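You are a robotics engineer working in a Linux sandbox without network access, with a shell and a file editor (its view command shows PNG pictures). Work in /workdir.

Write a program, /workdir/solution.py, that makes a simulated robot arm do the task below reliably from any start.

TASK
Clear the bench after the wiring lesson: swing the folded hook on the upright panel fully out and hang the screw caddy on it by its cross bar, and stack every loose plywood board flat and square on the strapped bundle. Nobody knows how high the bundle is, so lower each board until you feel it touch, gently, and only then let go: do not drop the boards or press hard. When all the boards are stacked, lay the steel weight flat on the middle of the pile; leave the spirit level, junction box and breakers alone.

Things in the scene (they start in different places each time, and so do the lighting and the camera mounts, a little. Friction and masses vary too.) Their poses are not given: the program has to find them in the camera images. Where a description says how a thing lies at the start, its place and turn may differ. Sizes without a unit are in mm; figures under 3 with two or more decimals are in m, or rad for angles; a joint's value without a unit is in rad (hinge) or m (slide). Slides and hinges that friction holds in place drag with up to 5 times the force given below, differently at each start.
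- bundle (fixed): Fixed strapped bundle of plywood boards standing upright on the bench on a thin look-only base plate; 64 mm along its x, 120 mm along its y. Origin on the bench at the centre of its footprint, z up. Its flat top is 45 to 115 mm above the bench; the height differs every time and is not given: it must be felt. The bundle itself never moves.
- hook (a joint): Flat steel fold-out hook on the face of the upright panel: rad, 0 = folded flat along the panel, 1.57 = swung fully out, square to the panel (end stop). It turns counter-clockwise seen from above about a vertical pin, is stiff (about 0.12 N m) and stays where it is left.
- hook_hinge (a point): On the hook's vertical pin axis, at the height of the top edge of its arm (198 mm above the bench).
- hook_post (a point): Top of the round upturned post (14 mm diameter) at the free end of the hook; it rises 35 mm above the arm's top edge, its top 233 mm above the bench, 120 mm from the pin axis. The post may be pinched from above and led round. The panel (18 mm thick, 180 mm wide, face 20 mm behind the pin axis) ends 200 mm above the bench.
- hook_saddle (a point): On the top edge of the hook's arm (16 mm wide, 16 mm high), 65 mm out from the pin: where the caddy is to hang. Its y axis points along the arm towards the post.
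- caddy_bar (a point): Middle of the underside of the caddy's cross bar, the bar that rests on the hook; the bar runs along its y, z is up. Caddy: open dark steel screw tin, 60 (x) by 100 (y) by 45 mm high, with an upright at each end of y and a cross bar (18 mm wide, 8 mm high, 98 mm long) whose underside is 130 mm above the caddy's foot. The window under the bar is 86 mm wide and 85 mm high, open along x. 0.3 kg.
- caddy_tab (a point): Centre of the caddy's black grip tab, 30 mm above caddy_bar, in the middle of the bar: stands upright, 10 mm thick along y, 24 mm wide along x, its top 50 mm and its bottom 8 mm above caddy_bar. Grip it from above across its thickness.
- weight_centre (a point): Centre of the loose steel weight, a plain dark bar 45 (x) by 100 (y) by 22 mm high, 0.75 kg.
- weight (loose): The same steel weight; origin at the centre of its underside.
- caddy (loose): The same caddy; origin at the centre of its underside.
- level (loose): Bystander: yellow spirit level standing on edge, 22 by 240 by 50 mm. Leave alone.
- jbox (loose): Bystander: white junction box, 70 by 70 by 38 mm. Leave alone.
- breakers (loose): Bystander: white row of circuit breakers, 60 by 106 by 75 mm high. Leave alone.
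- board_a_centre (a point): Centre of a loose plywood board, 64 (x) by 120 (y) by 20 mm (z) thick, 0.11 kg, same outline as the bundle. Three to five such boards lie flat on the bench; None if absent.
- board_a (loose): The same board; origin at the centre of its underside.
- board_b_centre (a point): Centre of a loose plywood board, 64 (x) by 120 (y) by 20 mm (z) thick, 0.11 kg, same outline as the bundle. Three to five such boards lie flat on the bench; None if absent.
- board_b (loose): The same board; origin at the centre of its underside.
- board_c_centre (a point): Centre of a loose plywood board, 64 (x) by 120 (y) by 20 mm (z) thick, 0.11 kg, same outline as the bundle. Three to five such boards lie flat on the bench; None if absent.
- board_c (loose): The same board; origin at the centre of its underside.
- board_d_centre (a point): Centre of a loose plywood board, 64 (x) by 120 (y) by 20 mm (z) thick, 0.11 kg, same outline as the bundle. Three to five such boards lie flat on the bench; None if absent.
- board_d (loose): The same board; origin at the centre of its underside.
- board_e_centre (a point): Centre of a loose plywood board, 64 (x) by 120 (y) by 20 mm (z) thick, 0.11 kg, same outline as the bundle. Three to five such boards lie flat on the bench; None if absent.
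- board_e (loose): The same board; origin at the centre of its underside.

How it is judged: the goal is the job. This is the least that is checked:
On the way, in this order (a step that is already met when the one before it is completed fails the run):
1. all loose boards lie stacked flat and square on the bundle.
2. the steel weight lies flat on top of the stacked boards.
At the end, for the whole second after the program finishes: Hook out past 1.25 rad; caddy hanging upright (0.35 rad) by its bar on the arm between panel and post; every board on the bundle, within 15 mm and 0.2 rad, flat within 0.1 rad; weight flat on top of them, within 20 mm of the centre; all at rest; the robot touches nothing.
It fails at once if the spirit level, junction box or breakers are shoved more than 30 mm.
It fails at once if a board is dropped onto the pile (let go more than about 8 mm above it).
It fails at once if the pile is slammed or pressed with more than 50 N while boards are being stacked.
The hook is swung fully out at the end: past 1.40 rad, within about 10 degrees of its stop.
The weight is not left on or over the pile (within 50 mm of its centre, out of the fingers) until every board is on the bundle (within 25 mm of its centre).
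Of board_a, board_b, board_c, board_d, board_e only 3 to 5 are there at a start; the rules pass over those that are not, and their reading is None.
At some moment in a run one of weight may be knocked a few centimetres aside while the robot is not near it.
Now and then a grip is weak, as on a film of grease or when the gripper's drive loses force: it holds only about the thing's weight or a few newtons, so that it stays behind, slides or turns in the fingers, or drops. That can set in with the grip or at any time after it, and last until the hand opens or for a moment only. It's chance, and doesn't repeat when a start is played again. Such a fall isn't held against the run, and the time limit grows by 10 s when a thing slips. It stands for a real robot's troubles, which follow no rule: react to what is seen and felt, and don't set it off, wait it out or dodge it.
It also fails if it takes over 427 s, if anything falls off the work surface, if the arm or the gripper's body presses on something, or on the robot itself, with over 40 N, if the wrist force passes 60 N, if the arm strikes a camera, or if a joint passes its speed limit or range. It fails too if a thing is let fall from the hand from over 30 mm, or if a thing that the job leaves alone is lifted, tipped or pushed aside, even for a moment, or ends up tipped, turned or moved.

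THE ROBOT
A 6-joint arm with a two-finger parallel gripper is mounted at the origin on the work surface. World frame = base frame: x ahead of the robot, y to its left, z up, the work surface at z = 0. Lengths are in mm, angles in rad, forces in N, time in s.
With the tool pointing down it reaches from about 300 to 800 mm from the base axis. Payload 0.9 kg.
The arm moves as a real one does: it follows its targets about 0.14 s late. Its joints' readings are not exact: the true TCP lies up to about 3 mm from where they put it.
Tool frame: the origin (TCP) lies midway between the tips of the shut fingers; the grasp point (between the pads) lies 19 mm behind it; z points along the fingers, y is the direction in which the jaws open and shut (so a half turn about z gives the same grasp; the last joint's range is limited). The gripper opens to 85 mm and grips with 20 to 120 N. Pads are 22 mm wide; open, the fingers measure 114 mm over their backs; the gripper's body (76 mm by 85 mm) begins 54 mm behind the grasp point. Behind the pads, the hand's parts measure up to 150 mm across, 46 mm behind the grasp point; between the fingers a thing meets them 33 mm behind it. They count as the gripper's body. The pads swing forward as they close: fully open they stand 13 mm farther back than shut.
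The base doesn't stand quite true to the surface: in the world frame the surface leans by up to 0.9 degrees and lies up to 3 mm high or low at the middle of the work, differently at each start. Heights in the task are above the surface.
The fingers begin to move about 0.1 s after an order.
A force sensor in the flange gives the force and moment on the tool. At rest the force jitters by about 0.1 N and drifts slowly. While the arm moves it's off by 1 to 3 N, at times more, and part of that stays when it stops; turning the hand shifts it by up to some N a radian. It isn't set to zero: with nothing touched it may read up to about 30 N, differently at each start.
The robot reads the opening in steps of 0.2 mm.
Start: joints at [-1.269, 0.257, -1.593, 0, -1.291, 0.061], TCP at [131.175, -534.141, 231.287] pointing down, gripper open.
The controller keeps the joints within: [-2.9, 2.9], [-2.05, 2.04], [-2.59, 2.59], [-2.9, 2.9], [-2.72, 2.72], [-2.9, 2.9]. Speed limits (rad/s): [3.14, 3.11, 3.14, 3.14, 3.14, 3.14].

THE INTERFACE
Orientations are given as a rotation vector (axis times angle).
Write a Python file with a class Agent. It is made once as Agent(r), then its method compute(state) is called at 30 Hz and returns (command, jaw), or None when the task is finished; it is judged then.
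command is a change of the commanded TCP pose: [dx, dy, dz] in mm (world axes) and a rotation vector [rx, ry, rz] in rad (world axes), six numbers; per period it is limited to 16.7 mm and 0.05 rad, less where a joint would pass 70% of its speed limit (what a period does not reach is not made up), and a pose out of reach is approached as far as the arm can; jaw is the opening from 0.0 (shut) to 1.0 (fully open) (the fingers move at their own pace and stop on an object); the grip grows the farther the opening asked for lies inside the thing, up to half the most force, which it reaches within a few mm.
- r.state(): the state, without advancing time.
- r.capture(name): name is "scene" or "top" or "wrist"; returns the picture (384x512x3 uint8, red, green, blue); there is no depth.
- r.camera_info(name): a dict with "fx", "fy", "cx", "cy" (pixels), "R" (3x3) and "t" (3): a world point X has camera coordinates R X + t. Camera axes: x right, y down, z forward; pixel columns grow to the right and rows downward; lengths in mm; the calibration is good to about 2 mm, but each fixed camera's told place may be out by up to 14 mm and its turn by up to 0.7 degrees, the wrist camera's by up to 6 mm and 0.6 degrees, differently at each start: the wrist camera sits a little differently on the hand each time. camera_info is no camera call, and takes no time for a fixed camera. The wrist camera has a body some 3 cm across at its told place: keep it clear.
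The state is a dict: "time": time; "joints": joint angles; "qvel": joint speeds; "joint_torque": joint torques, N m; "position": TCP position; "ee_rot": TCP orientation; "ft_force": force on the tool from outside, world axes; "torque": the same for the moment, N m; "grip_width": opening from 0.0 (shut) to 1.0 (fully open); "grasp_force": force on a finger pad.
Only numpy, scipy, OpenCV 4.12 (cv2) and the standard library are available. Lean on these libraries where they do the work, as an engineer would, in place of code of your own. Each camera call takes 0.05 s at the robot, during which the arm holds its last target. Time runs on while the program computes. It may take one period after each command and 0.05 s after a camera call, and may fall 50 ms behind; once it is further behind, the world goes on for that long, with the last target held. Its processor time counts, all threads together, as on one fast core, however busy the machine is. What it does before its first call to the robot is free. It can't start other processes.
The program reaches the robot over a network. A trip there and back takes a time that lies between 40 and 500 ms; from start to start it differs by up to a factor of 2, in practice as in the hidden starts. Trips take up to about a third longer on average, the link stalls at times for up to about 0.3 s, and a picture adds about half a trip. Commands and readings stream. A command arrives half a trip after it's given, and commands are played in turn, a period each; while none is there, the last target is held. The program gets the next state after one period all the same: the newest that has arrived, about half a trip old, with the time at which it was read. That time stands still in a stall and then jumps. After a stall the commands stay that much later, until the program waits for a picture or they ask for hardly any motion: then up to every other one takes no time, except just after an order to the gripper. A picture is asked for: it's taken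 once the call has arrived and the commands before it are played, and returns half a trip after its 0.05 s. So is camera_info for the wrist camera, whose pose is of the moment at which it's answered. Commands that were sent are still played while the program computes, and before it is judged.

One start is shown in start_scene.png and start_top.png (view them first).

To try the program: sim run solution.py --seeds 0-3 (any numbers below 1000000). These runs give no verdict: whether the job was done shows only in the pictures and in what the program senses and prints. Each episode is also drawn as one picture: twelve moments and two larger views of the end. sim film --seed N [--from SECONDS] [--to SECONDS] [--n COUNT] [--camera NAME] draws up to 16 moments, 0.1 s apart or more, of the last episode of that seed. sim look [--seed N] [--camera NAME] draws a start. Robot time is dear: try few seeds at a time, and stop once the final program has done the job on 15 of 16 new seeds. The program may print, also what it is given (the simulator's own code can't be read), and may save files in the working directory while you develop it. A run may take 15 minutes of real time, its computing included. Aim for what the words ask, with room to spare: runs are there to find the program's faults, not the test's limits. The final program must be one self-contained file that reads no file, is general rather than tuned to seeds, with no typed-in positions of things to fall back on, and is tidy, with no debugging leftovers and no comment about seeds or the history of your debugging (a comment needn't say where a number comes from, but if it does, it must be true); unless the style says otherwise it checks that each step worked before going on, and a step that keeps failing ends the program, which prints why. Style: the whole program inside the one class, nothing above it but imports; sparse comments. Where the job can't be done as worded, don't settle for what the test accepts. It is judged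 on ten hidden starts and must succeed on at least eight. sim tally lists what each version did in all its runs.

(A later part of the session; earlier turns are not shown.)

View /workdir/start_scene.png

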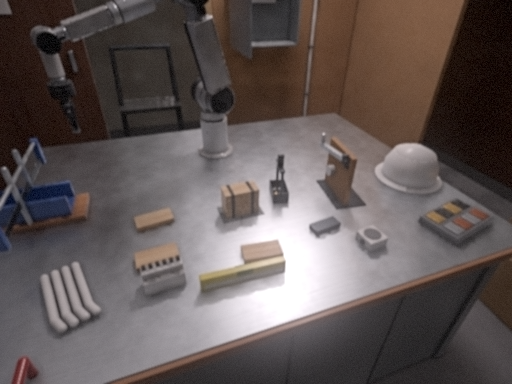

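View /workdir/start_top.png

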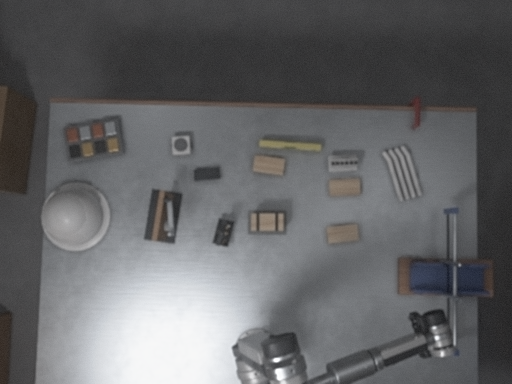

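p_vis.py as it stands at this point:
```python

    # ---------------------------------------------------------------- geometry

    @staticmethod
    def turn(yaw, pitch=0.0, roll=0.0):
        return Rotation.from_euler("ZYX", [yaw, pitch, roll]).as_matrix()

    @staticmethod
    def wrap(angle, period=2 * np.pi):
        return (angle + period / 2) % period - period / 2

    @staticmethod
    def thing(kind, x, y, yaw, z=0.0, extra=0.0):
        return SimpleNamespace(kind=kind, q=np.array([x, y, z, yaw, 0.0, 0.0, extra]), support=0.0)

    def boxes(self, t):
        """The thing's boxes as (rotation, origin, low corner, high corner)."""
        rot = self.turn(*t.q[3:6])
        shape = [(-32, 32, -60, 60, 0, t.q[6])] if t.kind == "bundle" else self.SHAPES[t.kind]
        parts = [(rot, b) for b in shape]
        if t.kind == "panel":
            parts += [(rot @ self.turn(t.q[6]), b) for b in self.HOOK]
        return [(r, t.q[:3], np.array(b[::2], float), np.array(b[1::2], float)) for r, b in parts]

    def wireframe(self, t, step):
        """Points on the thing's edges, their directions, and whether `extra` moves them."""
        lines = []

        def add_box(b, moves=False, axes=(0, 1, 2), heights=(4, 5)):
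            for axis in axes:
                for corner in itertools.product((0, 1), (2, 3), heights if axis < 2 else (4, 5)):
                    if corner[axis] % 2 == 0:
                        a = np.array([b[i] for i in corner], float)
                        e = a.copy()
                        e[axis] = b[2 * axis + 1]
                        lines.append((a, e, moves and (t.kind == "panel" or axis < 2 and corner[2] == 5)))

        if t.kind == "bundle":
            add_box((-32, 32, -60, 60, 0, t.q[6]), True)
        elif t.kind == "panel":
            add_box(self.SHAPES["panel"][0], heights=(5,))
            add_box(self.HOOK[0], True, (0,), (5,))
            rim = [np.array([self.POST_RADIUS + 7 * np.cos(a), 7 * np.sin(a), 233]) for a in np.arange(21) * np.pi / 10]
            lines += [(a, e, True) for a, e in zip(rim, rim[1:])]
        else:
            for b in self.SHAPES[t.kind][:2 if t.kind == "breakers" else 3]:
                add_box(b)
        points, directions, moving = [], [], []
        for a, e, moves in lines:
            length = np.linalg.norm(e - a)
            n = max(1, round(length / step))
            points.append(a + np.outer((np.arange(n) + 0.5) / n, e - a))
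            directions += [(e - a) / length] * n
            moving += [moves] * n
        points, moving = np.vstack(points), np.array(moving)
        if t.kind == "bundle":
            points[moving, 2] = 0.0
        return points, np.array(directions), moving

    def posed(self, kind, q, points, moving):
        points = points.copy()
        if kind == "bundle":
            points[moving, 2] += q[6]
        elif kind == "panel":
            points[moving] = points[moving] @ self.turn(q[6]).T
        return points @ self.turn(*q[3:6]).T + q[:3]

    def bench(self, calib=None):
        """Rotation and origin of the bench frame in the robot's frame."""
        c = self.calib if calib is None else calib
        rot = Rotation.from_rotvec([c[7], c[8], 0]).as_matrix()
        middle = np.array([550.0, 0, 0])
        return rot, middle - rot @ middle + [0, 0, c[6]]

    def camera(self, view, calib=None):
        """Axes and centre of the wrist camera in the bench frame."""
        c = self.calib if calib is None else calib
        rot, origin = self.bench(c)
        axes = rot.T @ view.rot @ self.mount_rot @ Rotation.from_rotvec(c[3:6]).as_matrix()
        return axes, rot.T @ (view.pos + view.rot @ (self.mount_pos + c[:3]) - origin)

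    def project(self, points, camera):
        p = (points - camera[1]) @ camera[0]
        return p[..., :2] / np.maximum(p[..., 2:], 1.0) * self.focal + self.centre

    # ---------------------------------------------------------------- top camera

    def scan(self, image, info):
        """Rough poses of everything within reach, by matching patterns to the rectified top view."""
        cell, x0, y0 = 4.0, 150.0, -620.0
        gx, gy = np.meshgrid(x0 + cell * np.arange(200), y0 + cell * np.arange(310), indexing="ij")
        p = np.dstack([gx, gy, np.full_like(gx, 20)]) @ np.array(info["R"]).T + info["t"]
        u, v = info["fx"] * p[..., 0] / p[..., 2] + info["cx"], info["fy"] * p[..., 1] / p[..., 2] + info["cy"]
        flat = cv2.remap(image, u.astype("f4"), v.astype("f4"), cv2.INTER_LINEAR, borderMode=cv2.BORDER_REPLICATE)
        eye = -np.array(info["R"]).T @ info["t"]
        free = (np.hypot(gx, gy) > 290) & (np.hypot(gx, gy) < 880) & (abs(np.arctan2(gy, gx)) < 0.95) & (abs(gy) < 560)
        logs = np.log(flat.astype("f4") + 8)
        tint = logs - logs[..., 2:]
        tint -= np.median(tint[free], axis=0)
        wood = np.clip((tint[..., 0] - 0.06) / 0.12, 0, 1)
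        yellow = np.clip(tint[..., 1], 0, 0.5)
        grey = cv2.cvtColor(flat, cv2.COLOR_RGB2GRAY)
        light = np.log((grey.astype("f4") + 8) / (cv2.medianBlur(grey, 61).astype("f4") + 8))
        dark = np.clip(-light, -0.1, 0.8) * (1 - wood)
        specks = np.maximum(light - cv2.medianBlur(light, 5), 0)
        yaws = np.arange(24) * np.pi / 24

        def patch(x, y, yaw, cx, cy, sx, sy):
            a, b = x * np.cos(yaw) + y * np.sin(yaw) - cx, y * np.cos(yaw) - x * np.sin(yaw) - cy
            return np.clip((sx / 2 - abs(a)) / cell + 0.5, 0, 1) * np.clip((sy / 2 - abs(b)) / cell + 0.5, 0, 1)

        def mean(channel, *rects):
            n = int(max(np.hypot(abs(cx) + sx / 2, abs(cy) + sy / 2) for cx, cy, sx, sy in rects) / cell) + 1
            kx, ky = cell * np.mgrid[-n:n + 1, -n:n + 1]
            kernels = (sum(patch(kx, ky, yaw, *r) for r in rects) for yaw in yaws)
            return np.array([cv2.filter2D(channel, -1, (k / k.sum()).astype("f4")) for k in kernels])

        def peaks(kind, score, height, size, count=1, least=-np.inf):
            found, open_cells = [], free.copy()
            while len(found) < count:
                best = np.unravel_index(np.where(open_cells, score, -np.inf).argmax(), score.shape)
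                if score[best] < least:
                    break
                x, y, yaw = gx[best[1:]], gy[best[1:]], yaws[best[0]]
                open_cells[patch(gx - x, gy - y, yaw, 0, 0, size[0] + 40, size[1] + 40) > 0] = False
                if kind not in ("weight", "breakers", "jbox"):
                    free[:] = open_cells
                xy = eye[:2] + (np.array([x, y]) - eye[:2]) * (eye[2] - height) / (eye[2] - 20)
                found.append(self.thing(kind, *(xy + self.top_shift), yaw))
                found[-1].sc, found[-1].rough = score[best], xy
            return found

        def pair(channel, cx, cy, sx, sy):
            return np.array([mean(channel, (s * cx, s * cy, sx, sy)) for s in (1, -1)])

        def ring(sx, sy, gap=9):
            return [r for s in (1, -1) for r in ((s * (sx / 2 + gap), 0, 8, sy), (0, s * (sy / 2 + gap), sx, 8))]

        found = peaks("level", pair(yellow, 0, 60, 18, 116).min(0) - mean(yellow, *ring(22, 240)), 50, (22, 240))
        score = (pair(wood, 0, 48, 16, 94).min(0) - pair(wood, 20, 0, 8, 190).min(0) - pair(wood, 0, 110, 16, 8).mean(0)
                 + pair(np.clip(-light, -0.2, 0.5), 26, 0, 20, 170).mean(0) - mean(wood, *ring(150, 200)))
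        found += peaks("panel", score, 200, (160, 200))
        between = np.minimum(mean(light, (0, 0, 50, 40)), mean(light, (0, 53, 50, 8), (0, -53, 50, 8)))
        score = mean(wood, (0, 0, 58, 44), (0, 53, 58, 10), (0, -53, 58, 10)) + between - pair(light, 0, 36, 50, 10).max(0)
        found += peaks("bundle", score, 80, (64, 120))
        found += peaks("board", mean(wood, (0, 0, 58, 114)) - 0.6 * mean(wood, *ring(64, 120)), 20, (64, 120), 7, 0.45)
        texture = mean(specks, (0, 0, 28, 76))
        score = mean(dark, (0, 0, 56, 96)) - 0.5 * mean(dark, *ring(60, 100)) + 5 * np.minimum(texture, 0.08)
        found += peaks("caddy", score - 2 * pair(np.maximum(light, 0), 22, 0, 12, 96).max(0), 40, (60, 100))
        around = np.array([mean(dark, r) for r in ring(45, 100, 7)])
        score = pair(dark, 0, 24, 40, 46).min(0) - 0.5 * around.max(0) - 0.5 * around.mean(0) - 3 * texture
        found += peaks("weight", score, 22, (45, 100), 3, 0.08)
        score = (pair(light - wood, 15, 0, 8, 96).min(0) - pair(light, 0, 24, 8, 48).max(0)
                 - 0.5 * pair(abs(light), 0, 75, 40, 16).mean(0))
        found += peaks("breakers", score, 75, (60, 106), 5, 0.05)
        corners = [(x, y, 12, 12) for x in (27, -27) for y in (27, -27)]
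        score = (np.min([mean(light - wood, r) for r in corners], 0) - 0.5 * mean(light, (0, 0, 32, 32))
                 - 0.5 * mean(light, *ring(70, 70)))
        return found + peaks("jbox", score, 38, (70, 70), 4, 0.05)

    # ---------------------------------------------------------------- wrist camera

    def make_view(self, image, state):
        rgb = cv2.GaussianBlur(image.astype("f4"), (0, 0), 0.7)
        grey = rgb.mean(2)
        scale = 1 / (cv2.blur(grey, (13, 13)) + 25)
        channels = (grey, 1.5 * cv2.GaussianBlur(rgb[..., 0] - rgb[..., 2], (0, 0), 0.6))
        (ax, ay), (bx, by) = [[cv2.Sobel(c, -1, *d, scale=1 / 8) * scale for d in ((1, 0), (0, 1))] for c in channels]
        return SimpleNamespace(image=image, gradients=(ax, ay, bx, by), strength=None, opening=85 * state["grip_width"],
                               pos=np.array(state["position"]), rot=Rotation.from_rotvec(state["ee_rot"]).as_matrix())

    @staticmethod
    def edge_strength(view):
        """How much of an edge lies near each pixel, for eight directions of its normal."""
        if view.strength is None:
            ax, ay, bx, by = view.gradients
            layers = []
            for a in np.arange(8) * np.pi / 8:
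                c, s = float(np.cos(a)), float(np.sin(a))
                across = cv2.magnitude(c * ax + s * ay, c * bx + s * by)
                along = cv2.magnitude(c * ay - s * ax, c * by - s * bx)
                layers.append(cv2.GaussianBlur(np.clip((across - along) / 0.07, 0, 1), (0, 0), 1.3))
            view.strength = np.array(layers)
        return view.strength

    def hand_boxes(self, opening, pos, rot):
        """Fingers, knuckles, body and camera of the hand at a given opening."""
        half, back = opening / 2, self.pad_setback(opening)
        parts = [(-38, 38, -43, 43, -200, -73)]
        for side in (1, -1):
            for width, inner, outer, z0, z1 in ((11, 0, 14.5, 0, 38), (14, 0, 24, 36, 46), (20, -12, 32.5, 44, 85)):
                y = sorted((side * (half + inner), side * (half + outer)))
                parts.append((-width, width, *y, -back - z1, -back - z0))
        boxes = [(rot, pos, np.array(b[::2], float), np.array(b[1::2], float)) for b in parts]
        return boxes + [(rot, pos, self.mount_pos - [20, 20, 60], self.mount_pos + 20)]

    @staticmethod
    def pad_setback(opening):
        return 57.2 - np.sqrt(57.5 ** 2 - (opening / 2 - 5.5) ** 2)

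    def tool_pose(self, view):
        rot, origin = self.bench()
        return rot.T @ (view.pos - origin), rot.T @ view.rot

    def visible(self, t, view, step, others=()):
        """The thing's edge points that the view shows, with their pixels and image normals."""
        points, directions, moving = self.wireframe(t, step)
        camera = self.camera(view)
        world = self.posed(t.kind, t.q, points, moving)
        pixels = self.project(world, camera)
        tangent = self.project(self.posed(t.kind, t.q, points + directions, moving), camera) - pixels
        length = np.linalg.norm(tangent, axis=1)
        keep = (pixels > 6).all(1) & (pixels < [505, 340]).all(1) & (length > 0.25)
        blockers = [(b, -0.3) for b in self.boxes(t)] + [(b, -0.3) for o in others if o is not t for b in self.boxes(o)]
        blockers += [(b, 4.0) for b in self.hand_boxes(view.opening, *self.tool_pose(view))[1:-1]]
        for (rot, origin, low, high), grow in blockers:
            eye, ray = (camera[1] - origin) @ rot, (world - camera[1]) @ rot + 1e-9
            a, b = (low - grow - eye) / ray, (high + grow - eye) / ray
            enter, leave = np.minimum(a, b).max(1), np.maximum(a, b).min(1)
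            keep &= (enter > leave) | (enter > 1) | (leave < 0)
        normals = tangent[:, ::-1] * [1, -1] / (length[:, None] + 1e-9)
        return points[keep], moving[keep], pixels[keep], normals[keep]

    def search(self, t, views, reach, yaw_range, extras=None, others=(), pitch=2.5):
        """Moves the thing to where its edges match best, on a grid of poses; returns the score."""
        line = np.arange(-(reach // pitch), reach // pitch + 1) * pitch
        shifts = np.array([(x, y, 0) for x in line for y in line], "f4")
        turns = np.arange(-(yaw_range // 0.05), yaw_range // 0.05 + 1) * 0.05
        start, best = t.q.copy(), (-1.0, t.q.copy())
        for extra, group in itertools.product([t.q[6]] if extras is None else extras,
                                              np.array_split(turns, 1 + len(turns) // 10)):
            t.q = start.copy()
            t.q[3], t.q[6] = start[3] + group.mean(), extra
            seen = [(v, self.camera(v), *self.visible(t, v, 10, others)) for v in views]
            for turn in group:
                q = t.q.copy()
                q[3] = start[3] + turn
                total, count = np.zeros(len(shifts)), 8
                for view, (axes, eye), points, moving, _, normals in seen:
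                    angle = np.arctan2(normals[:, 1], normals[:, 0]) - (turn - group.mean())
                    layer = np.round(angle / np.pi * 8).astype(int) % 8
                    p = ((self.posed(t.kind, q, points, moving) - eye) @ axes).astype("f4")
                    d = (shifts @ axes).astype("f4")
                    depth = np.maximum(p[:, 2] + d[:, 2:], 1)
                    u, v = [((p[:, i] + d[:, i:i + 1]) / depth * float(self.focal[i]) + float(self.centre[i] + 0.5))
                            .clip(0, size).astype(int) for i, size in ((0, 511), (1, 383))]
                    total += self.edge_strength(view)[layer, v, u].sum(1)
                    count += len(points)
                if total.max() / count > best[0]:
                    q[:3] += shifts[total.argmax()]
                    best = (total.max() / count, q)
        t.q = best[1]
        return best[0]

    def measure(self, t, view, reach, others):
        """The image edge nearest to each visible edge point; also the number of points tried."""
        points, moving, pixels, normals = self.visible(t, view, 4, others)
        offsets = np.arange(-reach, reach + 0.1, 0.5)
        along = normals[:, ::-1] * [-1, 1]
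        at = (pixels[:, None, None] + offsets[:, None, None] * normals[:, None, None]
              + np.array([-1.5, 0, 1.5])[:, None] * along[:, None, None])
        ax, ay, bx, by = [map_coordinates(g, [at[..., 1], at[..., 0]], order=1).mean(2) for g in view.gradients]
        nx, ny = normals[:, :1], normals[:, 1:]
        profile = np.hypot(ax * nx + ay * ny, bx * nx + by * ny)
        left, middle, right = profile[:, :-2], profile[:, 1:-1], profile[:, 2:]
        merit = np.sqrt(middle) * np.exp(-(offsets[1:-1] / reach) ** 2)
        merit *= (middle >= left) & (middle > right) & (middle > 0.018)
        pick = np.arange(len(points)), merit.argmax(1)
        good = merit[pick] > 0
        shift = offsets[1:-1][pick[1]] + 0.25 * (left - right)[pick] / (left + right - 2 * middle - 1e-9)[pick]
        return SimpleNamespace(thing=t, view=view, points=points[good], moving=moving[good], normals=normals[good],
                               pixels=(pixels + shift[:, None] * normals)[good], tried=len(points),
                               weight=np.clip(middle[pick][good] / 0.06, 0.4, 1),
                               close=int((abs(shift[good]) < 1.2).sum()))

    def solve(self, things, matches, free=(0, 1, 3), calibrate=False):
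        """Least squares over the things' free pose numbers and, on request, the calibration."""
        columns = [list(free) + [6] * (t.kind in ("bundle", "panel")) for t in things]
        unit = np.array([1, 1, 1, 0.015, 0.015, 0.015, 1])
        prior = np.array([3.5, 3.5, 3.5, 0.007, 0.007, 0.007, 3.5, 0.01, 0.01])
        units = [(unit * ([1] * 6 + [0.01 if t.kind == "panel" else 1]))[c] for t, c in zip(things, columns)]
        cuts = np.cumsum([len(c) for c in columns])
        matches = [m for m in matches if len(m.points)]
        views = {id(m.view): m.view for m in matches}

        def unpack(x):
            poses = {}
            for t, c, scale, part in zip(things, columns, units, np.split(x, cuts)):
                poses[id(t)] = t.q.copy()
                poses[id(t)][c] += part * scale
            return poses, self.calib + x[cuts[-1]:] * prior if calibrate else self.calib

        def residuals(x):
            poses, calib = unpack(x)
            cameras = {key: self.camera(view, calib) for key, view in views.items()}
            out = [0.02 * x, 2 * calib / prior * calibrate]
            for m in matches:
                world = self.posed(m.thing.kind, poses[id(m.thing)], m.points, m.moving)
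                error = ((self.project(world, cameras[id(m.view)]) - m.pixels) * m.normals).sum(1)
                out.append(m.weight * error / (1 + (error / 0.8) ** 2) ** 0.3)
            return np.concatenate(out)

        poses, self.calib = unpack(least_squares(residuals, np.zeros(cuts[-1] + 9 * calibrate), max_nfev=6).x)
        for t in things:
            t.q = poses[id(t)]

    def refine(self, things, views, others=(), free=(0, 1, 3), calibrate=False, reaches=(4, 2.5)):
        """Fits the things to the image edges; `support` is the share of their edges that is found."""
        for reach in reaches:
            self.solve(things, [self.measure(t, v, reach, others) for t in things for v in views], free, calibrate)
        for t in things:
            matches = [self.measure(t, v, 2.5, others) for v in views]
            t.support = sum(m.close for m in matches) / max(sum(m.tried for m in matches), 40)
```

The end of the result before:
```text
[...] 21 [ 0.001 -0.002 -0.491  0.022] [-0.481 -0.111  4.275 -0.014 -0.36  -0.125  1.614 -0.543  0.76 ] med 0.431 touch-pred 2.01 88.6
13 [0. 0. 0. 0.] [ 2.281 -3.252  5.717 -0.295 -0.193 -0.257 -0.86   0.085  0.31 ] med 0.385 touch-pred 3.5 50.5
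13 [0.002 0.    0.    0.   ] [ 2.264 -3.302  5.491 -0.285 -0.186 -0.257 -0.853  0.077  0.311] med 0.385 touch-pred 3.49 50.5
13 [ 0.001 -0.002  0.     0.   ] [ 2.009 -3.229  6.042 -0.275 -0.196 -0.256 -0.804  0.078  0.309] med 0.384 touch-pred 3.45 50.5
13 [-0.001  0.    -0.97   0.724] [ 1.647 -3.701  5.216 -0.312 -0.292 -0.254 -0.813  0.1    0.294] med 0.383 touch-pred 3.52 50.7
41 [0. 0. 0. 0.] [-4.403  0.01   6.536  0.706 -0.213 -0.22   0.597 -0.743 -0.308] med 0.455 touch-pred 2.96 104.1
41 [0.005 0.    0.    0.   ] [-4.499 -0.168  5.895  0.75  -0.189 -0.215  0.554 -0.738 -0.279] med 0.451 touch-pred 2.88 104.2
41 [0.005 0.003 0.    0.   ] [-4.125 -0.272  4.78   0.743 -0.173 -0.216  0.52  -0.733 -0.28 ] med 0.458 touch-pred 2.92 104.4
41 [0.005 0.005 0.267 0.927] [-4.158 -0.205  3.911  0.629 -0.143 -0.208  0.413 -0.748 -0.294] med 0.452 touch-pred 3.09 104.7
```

```bash
cd /workdir; python3 - <<'E'
s=open('p_vis.py').read()
s=s.replace("pair(light - wood, 15, 0, 8, 96).min(0)","pair(light, 15, 0, 8, 96).min(0)").replace("mean(light - wood, r) for r in corners","mean(light, r) for r in corners")
s=s.replace("found[-1].sc, found[-1].rough = score[best], xy","found[-1].rough = xy")
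s=s.replace("""        parts = [(rot, b) for b in shape]
""","""        parts = [(rot, b) for b in shape]
""")
s=s.replace("np.clip((across - along) / 0.07, 0, 1)","np.sqrt(np.clip((across - along - 0.004) / 0.08, 0, 1))")
s=s.replace("close=int((abs(shift[good]) < 1.2).sum()))","close=abs(shift[good]) < 1.2)").replace("sum(m.close for m in matches)","sum(m.close.sum() for m in matches)")
open('p_vis.py','w').write(s)
E
cat >> p_head.py <<'E'
    GRIP_WIDTH = {"board": 64.0, "weight": 45.0, "caddy": 10.0}
    TIP = 2.8  # the shut fingertips meet a surface with the TCP this far above it
    DOWN = np.diag([1.0, -1.0, -1.0])
    RATE = 30

    class Setback(Exception):
        """A step did not work; it may be tried again."""

    class Failure(Exception):
        """The job cannot be finished."""

    def __init__(self, r):
        self.r = r
        self.state = None
        self.jaw = 1.0
        self.calib = np.zeros(9)  # camera shift and turn on the hand; bench height and lean
        self.top_shift = np.zeros(2)
        self.things, self.loose, self.stacked = [], [], []
        self.held = None
        self.program = self.run()

    def compute(self, state):
        self.state = state
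        try:
            return next(self.program), self.jaw
        except StopIteration:
            return None
        except self.Failure as reason:
            print(f"Stopped: {reason}")
            return None
E
cat > p_act.py <<'E'

    # ---------------------------------------------------------------- clearance

    @staticmethod
    def gaps(first, second):
        """For every pair of boxes, the gap seen from above and the first's height over the second."""
        def corners(boxes):
            return np.array([np.array(list(itertools.product(*zip(low, high)))) @ rot.T + origin
                             for rot, origin, low, high in boxes])

        def separation(boxes, own, other):
            yaws = np.array([np.arctan2(rot[1, 0], rot[0, 0]) for rot, *_ in boxes])[:, None] + np.arange(4) * np.pi / 2
            axes = np.dstack([np.cos(yaws), np.sin(yaws)])
            return (np.einsum("iax,jcx->ijac", axes, other[..., :2]).min(3)
                    - np.einsum("iax,icx->iac", axes, own[..., :2]).max(2)[:, None]).max(2)

        a, b = corners(first), corners(second)
        return (np.maximum(separation(first, a, b), separation(second, b, a).T),
                a[..., 2].min(1)[:, None] - b[..., 2].max(1))

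    def obstacles(self, without=None):
        return [b for t in self.things if t is not without for b in self.boxes(t)]

    def hand_at(self, pose, opening):
        return self.hand_boxes(opening, pose[:3] - [0, 0, self.TIP], self.turn(*pose[3:]) @ self.DOWN)

    def clearance(self, boxes, without=None):
        return np.maximum(*self.gaps(boxes, self.obstacles(without))).min()

    def carried(self, pose):
        """The held thing as it lies when the tool is at the pose."""
        rot = self.turn(*pose[3:]) @ self.DOWN
        t = self.thing(self.held.kind, 0, 0, 0)
        t.q[:3] = pose[:3] + rot @ self.held_pos
        t.q[3:6] = Rotation.from_matrix(rot @ self.held_rot).as_euler("ZYX")
        return t

    def pose_to_put(self, position, yaw):
        """The tool pose that puts the held thing upright at the position, with the least wrist turn."""
        poses = []
        for half_turn in (0, np.pi):
            rot = self.turn(yaw + half_turn) @ self.held_rot.T
            pose = np.r_[position - rot @ self.held_pos, Rotation.from_matrix(rot @ self.DOWN).as_euler("ZYX")]
            poses += self.within_range(pose)
        return min(poses, key=lambda p: abs(p[3] - self.pose[3]))

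    def within_range(self, pose):
        """The pose with its yaw brought into the last joint's range, as a list; empty if it cannot be."""
        bearing = np.arctan2(pose[1], pose[0])
        twist = self.wrap(pose[3] - bearing)
        return [np.r_[pose[:3], bearing + twist, pose[4:]]] if abs(twist) < 2.65 else []

    # ---------------------------------------------------------------- motion

    def command(self, pose):
        """One period's command towards the pose. Steps too small for the controller are saved up."""
        self.pose = np.array(pose, float)
        rot, origin = self.bench()
        shift = rot @ self.pose[:3] + origin - self.sent_pos
        twist = Rotation.from_matrix(rot @ self.turn(*self.pose[3:]) @ self.DOWN @ self.sent_rot.T).as_rotvec()
        if np.linalg.norm(shift) < 0.075 and np.linalg.norm(twist) < 5e-4:
            return np.zeros(6)
        scale = 1 / max(1, np.linalg.norm(shift) / 15, np.linalg.norm(twist) / 0.048)
        self.sent_pos = self.sent_pos + scale * shift
        self.sent_rot = Rotation.from_rotvec(scale * twist).as_matrix() @ self.sent_rot
        return scale * np.r_[shift, twist]

    def step(self, pose):
        yield self.command(pose)
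        if self.held and self.opening() < self.held_width - 2.5:
            raise self.Setback(f"the {self.held.kind} slipped out of the fingers")

    def wait(self, seconds):
        for _ in range(round(seconds * self.RATE)):
            yield from self.step(self.pose)

    def follow(self, path, duration):
        count = max(4, int(np.ceil(duration * self.RATE)))
        for s in np.arange(1, count + 1) / count:
            yield from self.step(path(s * s * (3 - 2 * s)))

    def move(self, pose, speed=320.0):
        start, change = self.pose.copy(), np.asarray(pose, float) - self.pose
        distance, angle = np.linalg.norm(change[:3]), np.linalg.norm(change[3:])
        acceleration = 700 if self.held else 1300
        if distance > 0.01 or angle > 1e-4:
            yield from self.follow(lambda s: start + s * change,
                                   max(1.5 * distance / speed, np.sqrt(6 * distance / acceleration), 1.15 * angle))

    def move_to_height(self, z, speed=320.0):
        yield from self.move(np.r_[self.pose[:2], z, self.pose[3:]], speed)

    def travel(self, goal):
        """Goes to the pose, as low as the things along the way allow."""
        level, obstacles = 0.0, self.obstacles(self.held)
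        for s in np.linspace(0, 1, 3 + int(np.linalg.norm((goal - self.pose)[:4] * [1, 1, 0, 100]) / 20)):
            pose = self.pose + s * (goal - self.pose)
            boxes = self.hand_at(pose, max(85 * self.jaw, self.opening()))
            beside, above = self.gaps(boxes + (self.boxes(self.carried(pose)) if self.held else []), obstacles)
            level = max(level, pose[2] + 16 - above[beside < 16].min(initial=1e3))
        if self.pose[2] < level:
            yield from self.move_to_height(level, 200)
        yield from self.move(np.r_[goal[:2], max(goal[2], level), goal[3:]])
        yield from self.move(goal, 150)

    def settle(self):
        """Waits until the arm has come to rest, then makes up any motion that it missed."""
        for _ in range(3):
            still = 0
            for tick in range(2 * self.RATE):
                yield from self.step(self.pose)
                error = np.linalg.norm(self.state["position"] - self.sent_pos)
                still = (still + 1) * (abs(self.state["qvel"]).max() < 0.012)
                if still >= 3 and (error < 1.2 or tick > self.RATE):
                    break
            if error < 1.2 or not still:
                return
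            self.sent_pos = np.array(self.state["position"])
            self.sent_rot = Rotation.from_rotvec(self.state["ee_rot"]).as_matrix()
        raise self.Setback("the arm does not reach its target")

    def opening(self):
        return 85 * self.state["grip_width"]

    def set_jaw(self, opening):
        """Moves the fingers and waits until they have arrived or stopped on something."""
        self.jaw = float(np.clip(opening / 85, 0, 1))
        readings = []
        for tick in range(3 * self.RATE):
            yield from self.step(self.pose)
            readings.append((self.state["time"], self.opening()))
            recent = [w for t, w in readings if t > self.state["time"] - 0.2]
            stopped = len(recent) > 3 and np.ptp(recent) < 0.3
            if stopped and (tick > 0.9 * self.RATE or abs(self.opening() - opening) < 1):
                return

    def feel(self, path, length, direction, speed=1.0, threshold=2.5):
        """Creeps along path(0..length mm) until a force resists `direction`; returns whether one did."""
        yield from self.settle()
        yield from self.wait(0.15)
        history, gone, stale = [], 0.0, 0
        while gone < length + 0.5 * speed:
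            now, push = self.state["time"], -self.state["ft_force"] @ direction
            stale = stale + 1 if history and now == history[-1][0] else 0
            history.append((now, push))
            before = [f for t, f in history if now - 2.0 < t < now - 0.5] or [f for _, f in history[:5]]
            if push - np.median(before) > threshold:
                yield from self.step(path(max(min(gone, length) - 0.2 * speed, 0)))
                return True
            if stale < 2:
                gone += speed / self.RATE
            yield from self.step(path(min(gone, length)))
        return False

    def feel_down(self, depth, speed=1.0):
        start = self.pose.copy()
        return (yield from self.feel(lambda s: start - [0, 0, s, 0, 0, 0], depth, np.array([0, 0, -1.0]), speed))

    # ---------------------------------------------------------------- looking

    def picture(self):
        yield from self.settle()
        image = self.r.capture("wrist")
        return self.make_view(image, self.r.state())

    def look(self, point, yaw, height, pitch=0.0):
        """A picture with the point in the part of the frame that the fingers leave free."""
        rot = self.turn(yaw, pitch) @ self.DOWN
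        ray, eye = rot @ self.mount_rot @ [0, -0.22, 1], rot @ self.mount_pos
        pos = point - ray * (point[2] - height - eye[2]) / ray[2] - eye
        pos[:2] *= np.clip(np.hypot(*pos[:2]), 320, 760) / np.hypot(*pos[:2])
        poses = self.within_range(np.r_[pos, yaw, pitch, 0])
        if not poses:
            return (yield from self.look(point, yaw + np.pi, height, pitch))
        if not self.held:
            self.jaw = 1.0
        yield from self.travel(poses[0])
        return (yield from self.picture())

    def nearest_yaw(self, yaw):
        return self.pose[3] + self.wrap(yaw - self.pose[3], np.pi)

    def best_views(self, t, views, count=2):
        return sorted(views, key=lambda v: -len(self.visible(t, v, 10, self.things)[0]))[:count]

    def locate(self, t, views, reach, yaw_range, extras=None):
        self.search(t, self.best_views(t, views), reach, yaw_range, extras, self.things)
        self.refine([t], views, self.things)
        return t.support

    def choose(self, candidates, views, reach):
        """The candidate that the views bear out best."""
        for t in candidates:
            self.locate(t, views, reach, 0.31)
        return max(candidates, key=lambda t: t.support, default=None)

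    def survey(self):
        """Finds the things roughly from the top, then calibrates the wrist camera on the wooden ones."""
        found = self.scan(self.r.capture("top"), self.r.camera_info("top"))
        info = self.r.camera_info("wrist")
        state = self.r.state()
        self.sent_pos, self.sent_rot = np.array(state["position"]), Rotation.from_rotvec(state["ee_rot"]).as_matrix()
        self.pose = np.r_[self.sent_pos, Rotation.from_matrix(self.sent_rot @ self.DOWN).as_euler("ZYX")]
        self.mount_rot = self.sent_rot.T @ np.array(info["R"]).T
        self.mount_pos = self.sent_rot.T @ (-np.array(info["R"]).T @ info["t"] - self.sent_pos)
        self.focal, self.centre = np.array([info["fx"], info["fy"]]), np.array([info["cx"], info["cy"]])

        kinds = {k: [t for t in found if t.kind == k] for k in ("bundle", *self.SHAPES)}
        if not kinds["board"] or not kinds["weight"]:
            raise self.Failure("the top camera shows no boards or no weight")
        self.bundle, self.panel, self.caddy = kinds["bundle"][0], kinds["panel"][0], kinds["caddy"][0]
        self.bundle.q[6] = 80
        self.things = wooden = [self.bundle] + kinds["board"]
        spots = np.array([t.q[:3] for t in wooden])
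        middle = (spots.min(0) + spots.max(0)) / 2
        far = np.r_[spots[:, 0].max() + 50, middle[1:]]
        right = np.pi / 2
        yield from self.move_to_height(300)
        views = []
        for point, yaw, pitch in ((middle, -right, 0.0), (middle, -right, -0.4), (middle, 0, 0.0), (far, 0, 0.0),
                                  (kinds["weight"][0].q[:3] - [50, 0, 0], 0, 0.0), (middle, right, -0.4),
                                  (self.bundle.q[:3], right, 0.3)):
            views.append((yield from self.look(point, yaw, 290, pitch)))

        for t in wooden:
            heights = np.arange(45, 116, 10) if t is self.bundle else None
            t.support = self.search(t, self.best_views(t, views[:5]), 45, 0.11, heights, wooden)
        matches = []
        for t, view in itertools.product(wooden, views):
            if len(self.visible(t, view, 10, wooden)[0]) > 20:
                pose = t.q.copy()
                if self.search(t, [view], 20, 0, None, wooden, 2.0) > 0.4:
                    matches.append(self.measure(t, view, 3, wooden))
                t.q = pose
        self.solve(wooden, matches, calibrate=True)
        self.refine(wooden, views, wooden, calibrate=True)
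        if self.bundle.support < 0.4:
            raise self.Failure("the bundle was not found")
        self.loose = [t for t in kinds["board"] if t.support > 0.4]
        self.things = [self.bundle] + self.loose
        self.top_shift = np.median([t.q[:2] - t.rough for t in self.things], axis=0)
        self.board_count, self.pile_top = len(self.loose), self.bundle.q[6]
        for t in found:
            if t.kind not in ("board", "bundle"):
                t.q[:2] += self.top_shift
        self.weight = self.choose(kinds["weight"], views, 20)
        bystanders = [self.choose(kinds[k], views, 40) for k in ("level", "breakers", "jbox")]
        self.things += [self.weight, self.caddy] + [t for t in bystanders if t and t.support > 0.3]

    def find_panel(self):
        """Finds the panel's pose, which of its faces carries the hook, and the hook's angle."""
        centre, along = self.panel.q[:3].copy(), self.wrap(self.panel.q[3] + np.pi / 2, np.pi)
        views = []
        for yaw in (along + np.sign(self.pose[3] - along) * np.pi / 2, along):
            views.append((yield from self.look(centre + [0, 0, 200], yaw, 345)))
        options = []
        for yaw in (along, along + np.pi):
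            t = self.thing("panel", *(centre - self.turn(yaw) @ [60, -29, 0])[:2], yaw, extra=0.15)
            self.search(t, views, 20, 0.16)
            self.fit_hook(t, views)
            options.append(t)
        self.panel = max(options, key=lambda t: t.post_support)
        if self.panel.post_support < 0.45:
            raise self.Setback("the hook's post was not found")
        self.things.append(self.panel)

    def fit_hook(self, panel, views):
        self.search(panel, views, 0, 0, np.arange(-0.02, 1.65, 0.015))
        self.refine([panel], views)
        matches = [self.measure(panel, v, 2.5, ()) for v in views]
        panel.post_support = sum((m.close & (m.points[:, 2] > 230)).sum() for m in matches) / (20 * len(views))

    def on_hook(self, distance, z, angle=None):
        """The point at a distance from the pin along the hook's arm."""
        heading = self.panel.q[3] + (self.panel.q[6] if angle is None else angle)
        return np.r_[self.panel.q[:2] + distance * np.array([np.cos(heading), np.sin(heading)]), z]

    # ---------------------------------------------------------------- picking and placing

    def plan_grasp(self, t):
        """The best grasp as (clearance, pose, opening), trading room against staying near the middle."""
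        width, is_caddy = self.GRIP_WIDTH[t.kind], t.kind == "caddy"
        z = t.q[2] + self.TIP + (143 if is_caddy else 6 - self.pad_setback(width))
        shifts = {"board": (0, 10, -10, 20, -20, 30, -30, 40, -40), "weight": (0, 6, -6, 12, -12), "caddy": (0,)}[t.kind]
        options = []
        for turn, shift, slack in itertools.product((0, np.pi), shifts, (20, 14, 9)):
            centre = t.q[:3] + self.turn(t.q[3]) @ [0, shift, 0]
            for pose in self.within_range(np.r_[centre[:2], z, t.q[3] + turn + np.pi / 2 * (not is_caddy), 0, 0]):
                fingers = [b for w in (width + slack, width) for b in self.hand_at(pose, w)]
                room = np.maximum(*self.gaps(fingers, [b for o in self.things if o is not t and not self.under(o, t)
                                                       for b in self.boxes(o)])).min()
                merit = 2 * min(room, 5) + min(room, 10) + 0.4 * slack - 0.15 * abs(shift) - 0.5 * abs(pose[3] - self.pose[3])
                options.append((merit, room, pose, width + slack))
        return max(options, key=lambda o: o[0])[1:]

    def under(self, lower, upper):
        return upper.q[2] > 10 and (lower is self.bundle or any(lower is t for t in self.stacked))

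    def pick(self, t):
        room, pose, opening = self.plan_grasp(t)
        if room < 2.5:
            raise self.Setback(f"no room for the fingers round the {t.kind}")
        self.jaw = opening / 85
        yield from self.travel(pose + [0, 0, 60 if t.kind == "caddy" else 40, 0, 0, 0])
        yield from self.settle()
        yield from self.move(pose, 70)
        yield from self.settle()
        width = self.GRIP_WIDTH[t.kind]
        yield from self.set_jaw(width - 6)
        if abs(self.opening() - width) > 3:
            yield from self.let_go(opening)
            raise self.Setback(f"the fingers missed the {t.kind}")
        rot = self.turn(*pose[3:]) @ self.DOWN
        self.held, self.held_width, self.slack_opening = t, self.opening(), opening
        self.held_pos, self.held_rot = rot.T @ (t.q[:3] - pose[:3]), rot.T @ self.turn(*t.q[3:6])
        yield from self.move_to_height(pose[2] + 12, 60)

    def let_go(self, opening):
        self.held = None
        yield from self.set_jaw(opening)
        yield from self.move_to_height(self.pose[2] + 50, 120)

    def check_grip(self):
        """Measures how the thing lies in the hand now."""
        view = yield from self.picture()
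        pos, rot = self.tool_pose(view)
        t = self.carried(np.r_[pos, Rotation.from_matrix(rot @ self.DOWN).as_euler("ZYX")])
        expected = t.q.copy()
        self.refine([t], [view], free=(0, 1, 2, 3, 4, 5), reaches=(8, 5, 2.5))
        self.note('grip', t.kind, t.support, t.q - expected, view=view, things=[t])

    def set_down(self, position, yaw, margin):
        """Lowers the held thing onto the place by feel and lets go; returns the height it was felt at."""
        yield from self.travel(self.pose_to_put(position + [0, 0, 17], yaw))
        yield from self.check_grip()
        yield from self.move(self.pose_to_put(position + [0, 0, margin], yaw), 40)
        if not (yield from self.feel_down(2 * margin)):
            raise self.Failure("no touch")
        yield from self.wait(0.4)
        t = self.held
        t.q = self.carried(self.pose).q
        t.q[4:6] = 0
        self.note('down', t.kind, t.q[2] - position[2])
        yield from self.let_go(self.slack_opening)
        return t.q[2]

    # ---------------------------------------------------------------- the steps of the job

    def swing_hook(self):
        """Takes the post loosely between the pads and leads it round until the stop is felt."""
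        out, start = np.pi / 2, self.panel.q[6]

        def pose_at(angle):
            return np.r_[self.on_hook(self.POST_RADIUS, 209 + self.TIP, angle), yaw + angle, 0, 0]

        bearing = np.arctan2(self.panel.q[1], self.panel.q[0])
        yaw = bearing + self.wrap(self.panel.q[3] + out / 2 - bearing, np.pi) - out / 2
        self.jaw = 40 / 85
        yield from self.travel(pose_at(start) + [0, 0, 45, 0, 0, 0])
        yield from self.settle()
        yield from self.move(pose_at(start), 70)
        yield from self.set_jaw(17)
        near = max(start, out - 0.035)
        yield from self.follow(lambda s: pose_at(start + s * (near - start)), 0.5 + 2.2 * (near - start))
        tangent = -self.turn(self.panel.q[3])[:, 0]
        felt = yield from self.feel(lambda s: pose_at(near + s / self.POST_RADIUS), 12, tangent, 1.5, 4.0)
        self.note('stop', felt, self.pose[3] - yaw)
        yield from self.let_go(40)
        views = []
        for turn in (0, -0.6):
            views.append((yield from self.look(self.on_hook(45, 200, out), yaw + out + turn, 330)))
        self.fit_hook(self.panel, views)
        self.note('hook', self.panel.q, self.panel.post_support, view=views[0], things=[self.panel])
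        if self.panel.q[6] < out - 0.05:
            raise self.Setback("the hook is not fully out")

    def hang_caddy(self):
        caddy = self.caddy
        yaw = self.nearest_yaw(caddy.q[3])
        views = []
        for side in (-45, 45):
            views.append((yield from self.look(caddy.q[:3] + self.turn(yaw) @ [0, side, 100], yaw, 290)))
        self.locate(caddy, views, 25, 0.31)
        self.note('caddy', caddy.q, caddy.support, view=views[0], things=[caddy])
        yield from self.pick(caddy)
        heading = self.panel.q[3] + self.panel.q[6]
        yield from self.travel(self.pose_to_put(self.on_hook(185, 15), heading))
        yield from self.move(self.pose_to_put(self.on_hook(185, 120), heading), 200)
        yield from self.check_grip()
        yield from self.move(self.pose_to_put(self.on_hook(65, 120), heading), 120)
        yield from self.move(self.pose_to_put(self.on_hook(65, 68 + 5), heading), 80)
        if not (yield from self.feel_down(12)):
            raise self.Failure("no touch")
        yield from self.wait(0.4)
        caddy.q = self.carried(self.pose).q
        self.note('down', caddy.q[2] - 68)
        yield from self.let_go(30)
        view = yield from self.look(self.on_hook(65, 170), self.pose[3], 340)
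        self.locate(caddy, [view], 15, 0.2)
        self.note('hung', caddy.q, self.on_hook(65, 68), caddy.support, view=view, things=[caddy])

    def stack(self, t):
        _, pose, _ = self.plan_grasp(t)
        view = yield from self.look(t.q[:3] + [0, 0, 20], pose[3], 150)
        before = t.q.copy()
        self.locate(t, [view], 60 if t is self.weight else 10, 0.6 if t is self.weight else 0.1)
        self.note('see', t.kind, t.q, t.q - before, t.support, self.plan_grasp(t), view=view, things=[t])
        yield from self.pick(t)
        level = yield from self.set_down(np.r_[self.bundle.q[:2], self.pile_top], self.bundle.q[3], 3.5 if self.stacked else 7)
        self.pile_top = level + self.SHAPES[t.kind][0][5]
        self.stacked.append(t)
        view = yield from self.look(np.r_[self.bundle.q[:2], self.pile_top], self.pose[3], self.pile_top + 85)
        self.locate(t, [view], 20, 0.2)
        self.note('pile', t.q - self.bundle.q, t.support, view=view, things=[t])

    def run(self):
        yield from self.survey()
        self.note('survey', self.calib, [(t.kind, t.q, round(t.support, 2)) for t in self.things])
        yield from self.find_panel()
        self.note('panel', self.panel.q, self.panel.post_support)
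        yield from self.swing_hook()
        yield from self.hang_caddy()
        while self.loose:
            t = max(self.loose, key=lambda t: min(self.plan_grasp(t)[0], 5) - np.hypot(*(t.q - self.bundle.q)[:2]) / 200)
            yield from self.stack(t)
            self.loose = [o for o in self.loose if o is not t]
        yield from self.stack(self.weight)
E
cat > dbg_tail.py <<'E'


import pickle, time, os, traceback
np.set_printoptions(precision=2, suppress=True, linewidth=200)
Base = Agent
class Agent(Base):
    def __init__(s, r):
        super().__init__(r); s.log = []; s.notes = []; s.pics = []
    def note(s, *a, view=None, things=()):
        print(f"[{s.state['time']:.1f}]", *[round(float(x), 3) if isinstance(x, float) else x for x in a])
        s.notes.append((s.state['time'], a[0]))
        if view is not None:
            s.pics.append((s.state['time'], a[0], view.image, [s.visible(t, view, 4)[2] for t in things]))
    def make_view(s, image, state):
        v = super().make_view(image, state); s.__dict__.setdefault('raw', []).append((image, state, s.calib.copy())); return v
    def compute(s, st):
        try: out = super().compute(st)
        except Exception: print(traceback.format_exc()[-900:]); out = None
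        s.log.append(np.r_[st['time'], st['position'], st['ft_force'], st['grip_width'] * 85, st['grasp_force'], s.jaw * 85, s.__dict__.get('sent_pos', np.zeros(3)), st['torque']])
        if out is None or st['time'] > 424:
            keep = {k: s.__dict__.get(k) for k in ('mount_pos', 'mount_rot', 'focal', 'centre', 'calib', 'things')}
            name = f"d/run_{time.time():.0f}.pk"; print(name)
            pickle.dump((np.array(s.log), s.notes, s.pics, s.raw, keep), open(name, 'wb')); return None
        return out
E
cat > mk.sh <<'E'
cat p_head.py p_vis.py p_act.py dbg_tail.py > dbg.py
E
cat > show.py <<'E'
import sys,pickle,cv2,numpy as np,glob
f=sys.argv[1] if len(sys.argv)>1 and sys.argv[1]!='-' else sorted(glob.glob('d/run_*'))[-1]
log,notes,pics,raw,keep=pickle.load(open(f,'rb'))
if len(sys.argv)>2: pics=[p for p in pics if float(sys.argv[2])<=p[0]<=float(sys.argv[3])]
out=[]
for t,n,im,P in pics:
    im=im[...,::-1].copy()
    for p in (np.vstack(P) if P else []): cv2.circle(im,tuple((p*8).astype(int).tolist()),5,(0,0,255),-1,cv2.LINE_AA,3)
    cv2.putText(im,f'{t:.1f} {n}',(3,15),0,.6,(0,255,0)); out.append(im)
while len(out)%4: out.append(out[0]*0)
cv2.imwrite('m.png',np.vstack([np.hstack(out[i:i+4]) for i in range(0,len(out),4)]))
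E
sh mk.sh; time sim run dbg.py --seeds 3
```

```text
seed 3: ran (118.27 s, 6.38 s of it while the program computed)
  peaks (forces smoothed over 0.04 s; joint_speed as a share of its limit): {'wrist_N': 37.56, 'joint_speed': 0.65}
  printed:
    [24.0] survey [-0.07 -1.59  5.67  0.01  0.    0.   -4.54  0.01 -0.01] [('bundle', array([466.8 , -19.96,   0.  ,   0.04,   0.  ,   0.  ,  50.01]), np.float64(0.77)), ('board', array([654.62, -52.98,   0.  ,   0.23,   0.  ,   0.  ,   0.  ]), np.float64(0.84)), ('board', array([ 414.83, -207.38,    0.  ,    0.2 ,    0.  ,    0.  ,    0.  ]), np.float64(0.81)), ('board', array([ 577.14, -214.72,    0.  ,    0.12,    0.  ,    0.  ,    0.  ]), np.float64(0.92)), ('weight', array([693.1 , 145.84,   0.  ,   0.  ,   0.  ,   0.  ,   0.  ]), np.float64(0.65)), ('caddy', array([399.23, 175.28,   0.  ,   1.57,   0.  ,   0.  ,   0.  ]), 0.0), ('level', array([776.79, -74.51,   0.  ,   2.83,   0.  ,   0.  ,   0.  ]), np.float64(0.67)), ('breakers', array([ 723.06, -378.38,    0.  ,    2.94,    0.  ,    0.  ,    0.  ]), np.float64(0.68)), ('jbox', array([714.42, 282.26,   0.  ,   1.38,   0.  ,   0.  ,   0.  ]), np.float64(0.61))]
    [31.7] panel [592.8  340.63   0.     3.12   0.     0.     0.15] 0.625
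    [48.9] stop False 1.636
    [53.9] hook [593.34 340.45   0.     3.11   0.     0.     1.63] 0.75
    [58.3] caddy [398.21 179.67   0.     1.53   0.     0.     0.  ] 0.742
    [67.4] grip caddy 0.83 [ 0.48 -0.12 -3.55  0.   -0.01  0.    0.  ]
    [75.9] down 0.833
    [78.6] hung [595.82 275.78  68.83   1.6    0.     0.     0.  ] [595.09 275.48  68.  ] 0.649
    [82.7] see board [654.31 -52.43   0.     0.23   0.     0.     0.  ] [-0.32  0.54  0.    0.    0.    0.    0.  ] 0.979 (np.float64(38.231580061728664), array([654.31, -52.43,   2.63,   1.8 ,   0.  ,   0.  ]), 84.0)
    [90.7] grip board 0.953 [ 0.76 -0.53 -7.32  0.   -0.02 -0.01  0.  ]
    [93.9] down board 6.067
    [96.7] pile [  0.24   1.24  56.07   0.01   0.     0.   -50.01] 0.667
    [99.2] see board [ 414.44 -208.28    0.      0.21    0.      0.      0.  ] [-0.38 -0.91  0.    0.    0.    0.    0.  ] 1.0 (np.float64(47.41600832114706), array([ 414.44, -208.28,    2.63,    1.78,    0.  ,    0.  ]), 84.0)
    [107.1] grip board 0.969 [ 0.81  0.21 -2.36  0.   -0.03 -0.    0.  ]
    Stopped: no touch
    d/run_1799224728.pk
seed 3 drawn, picture: /workdir/pics/film_6_3.png
1 run

real	1m7.253s
user	0m0.018s
sys	0m0.010s
```

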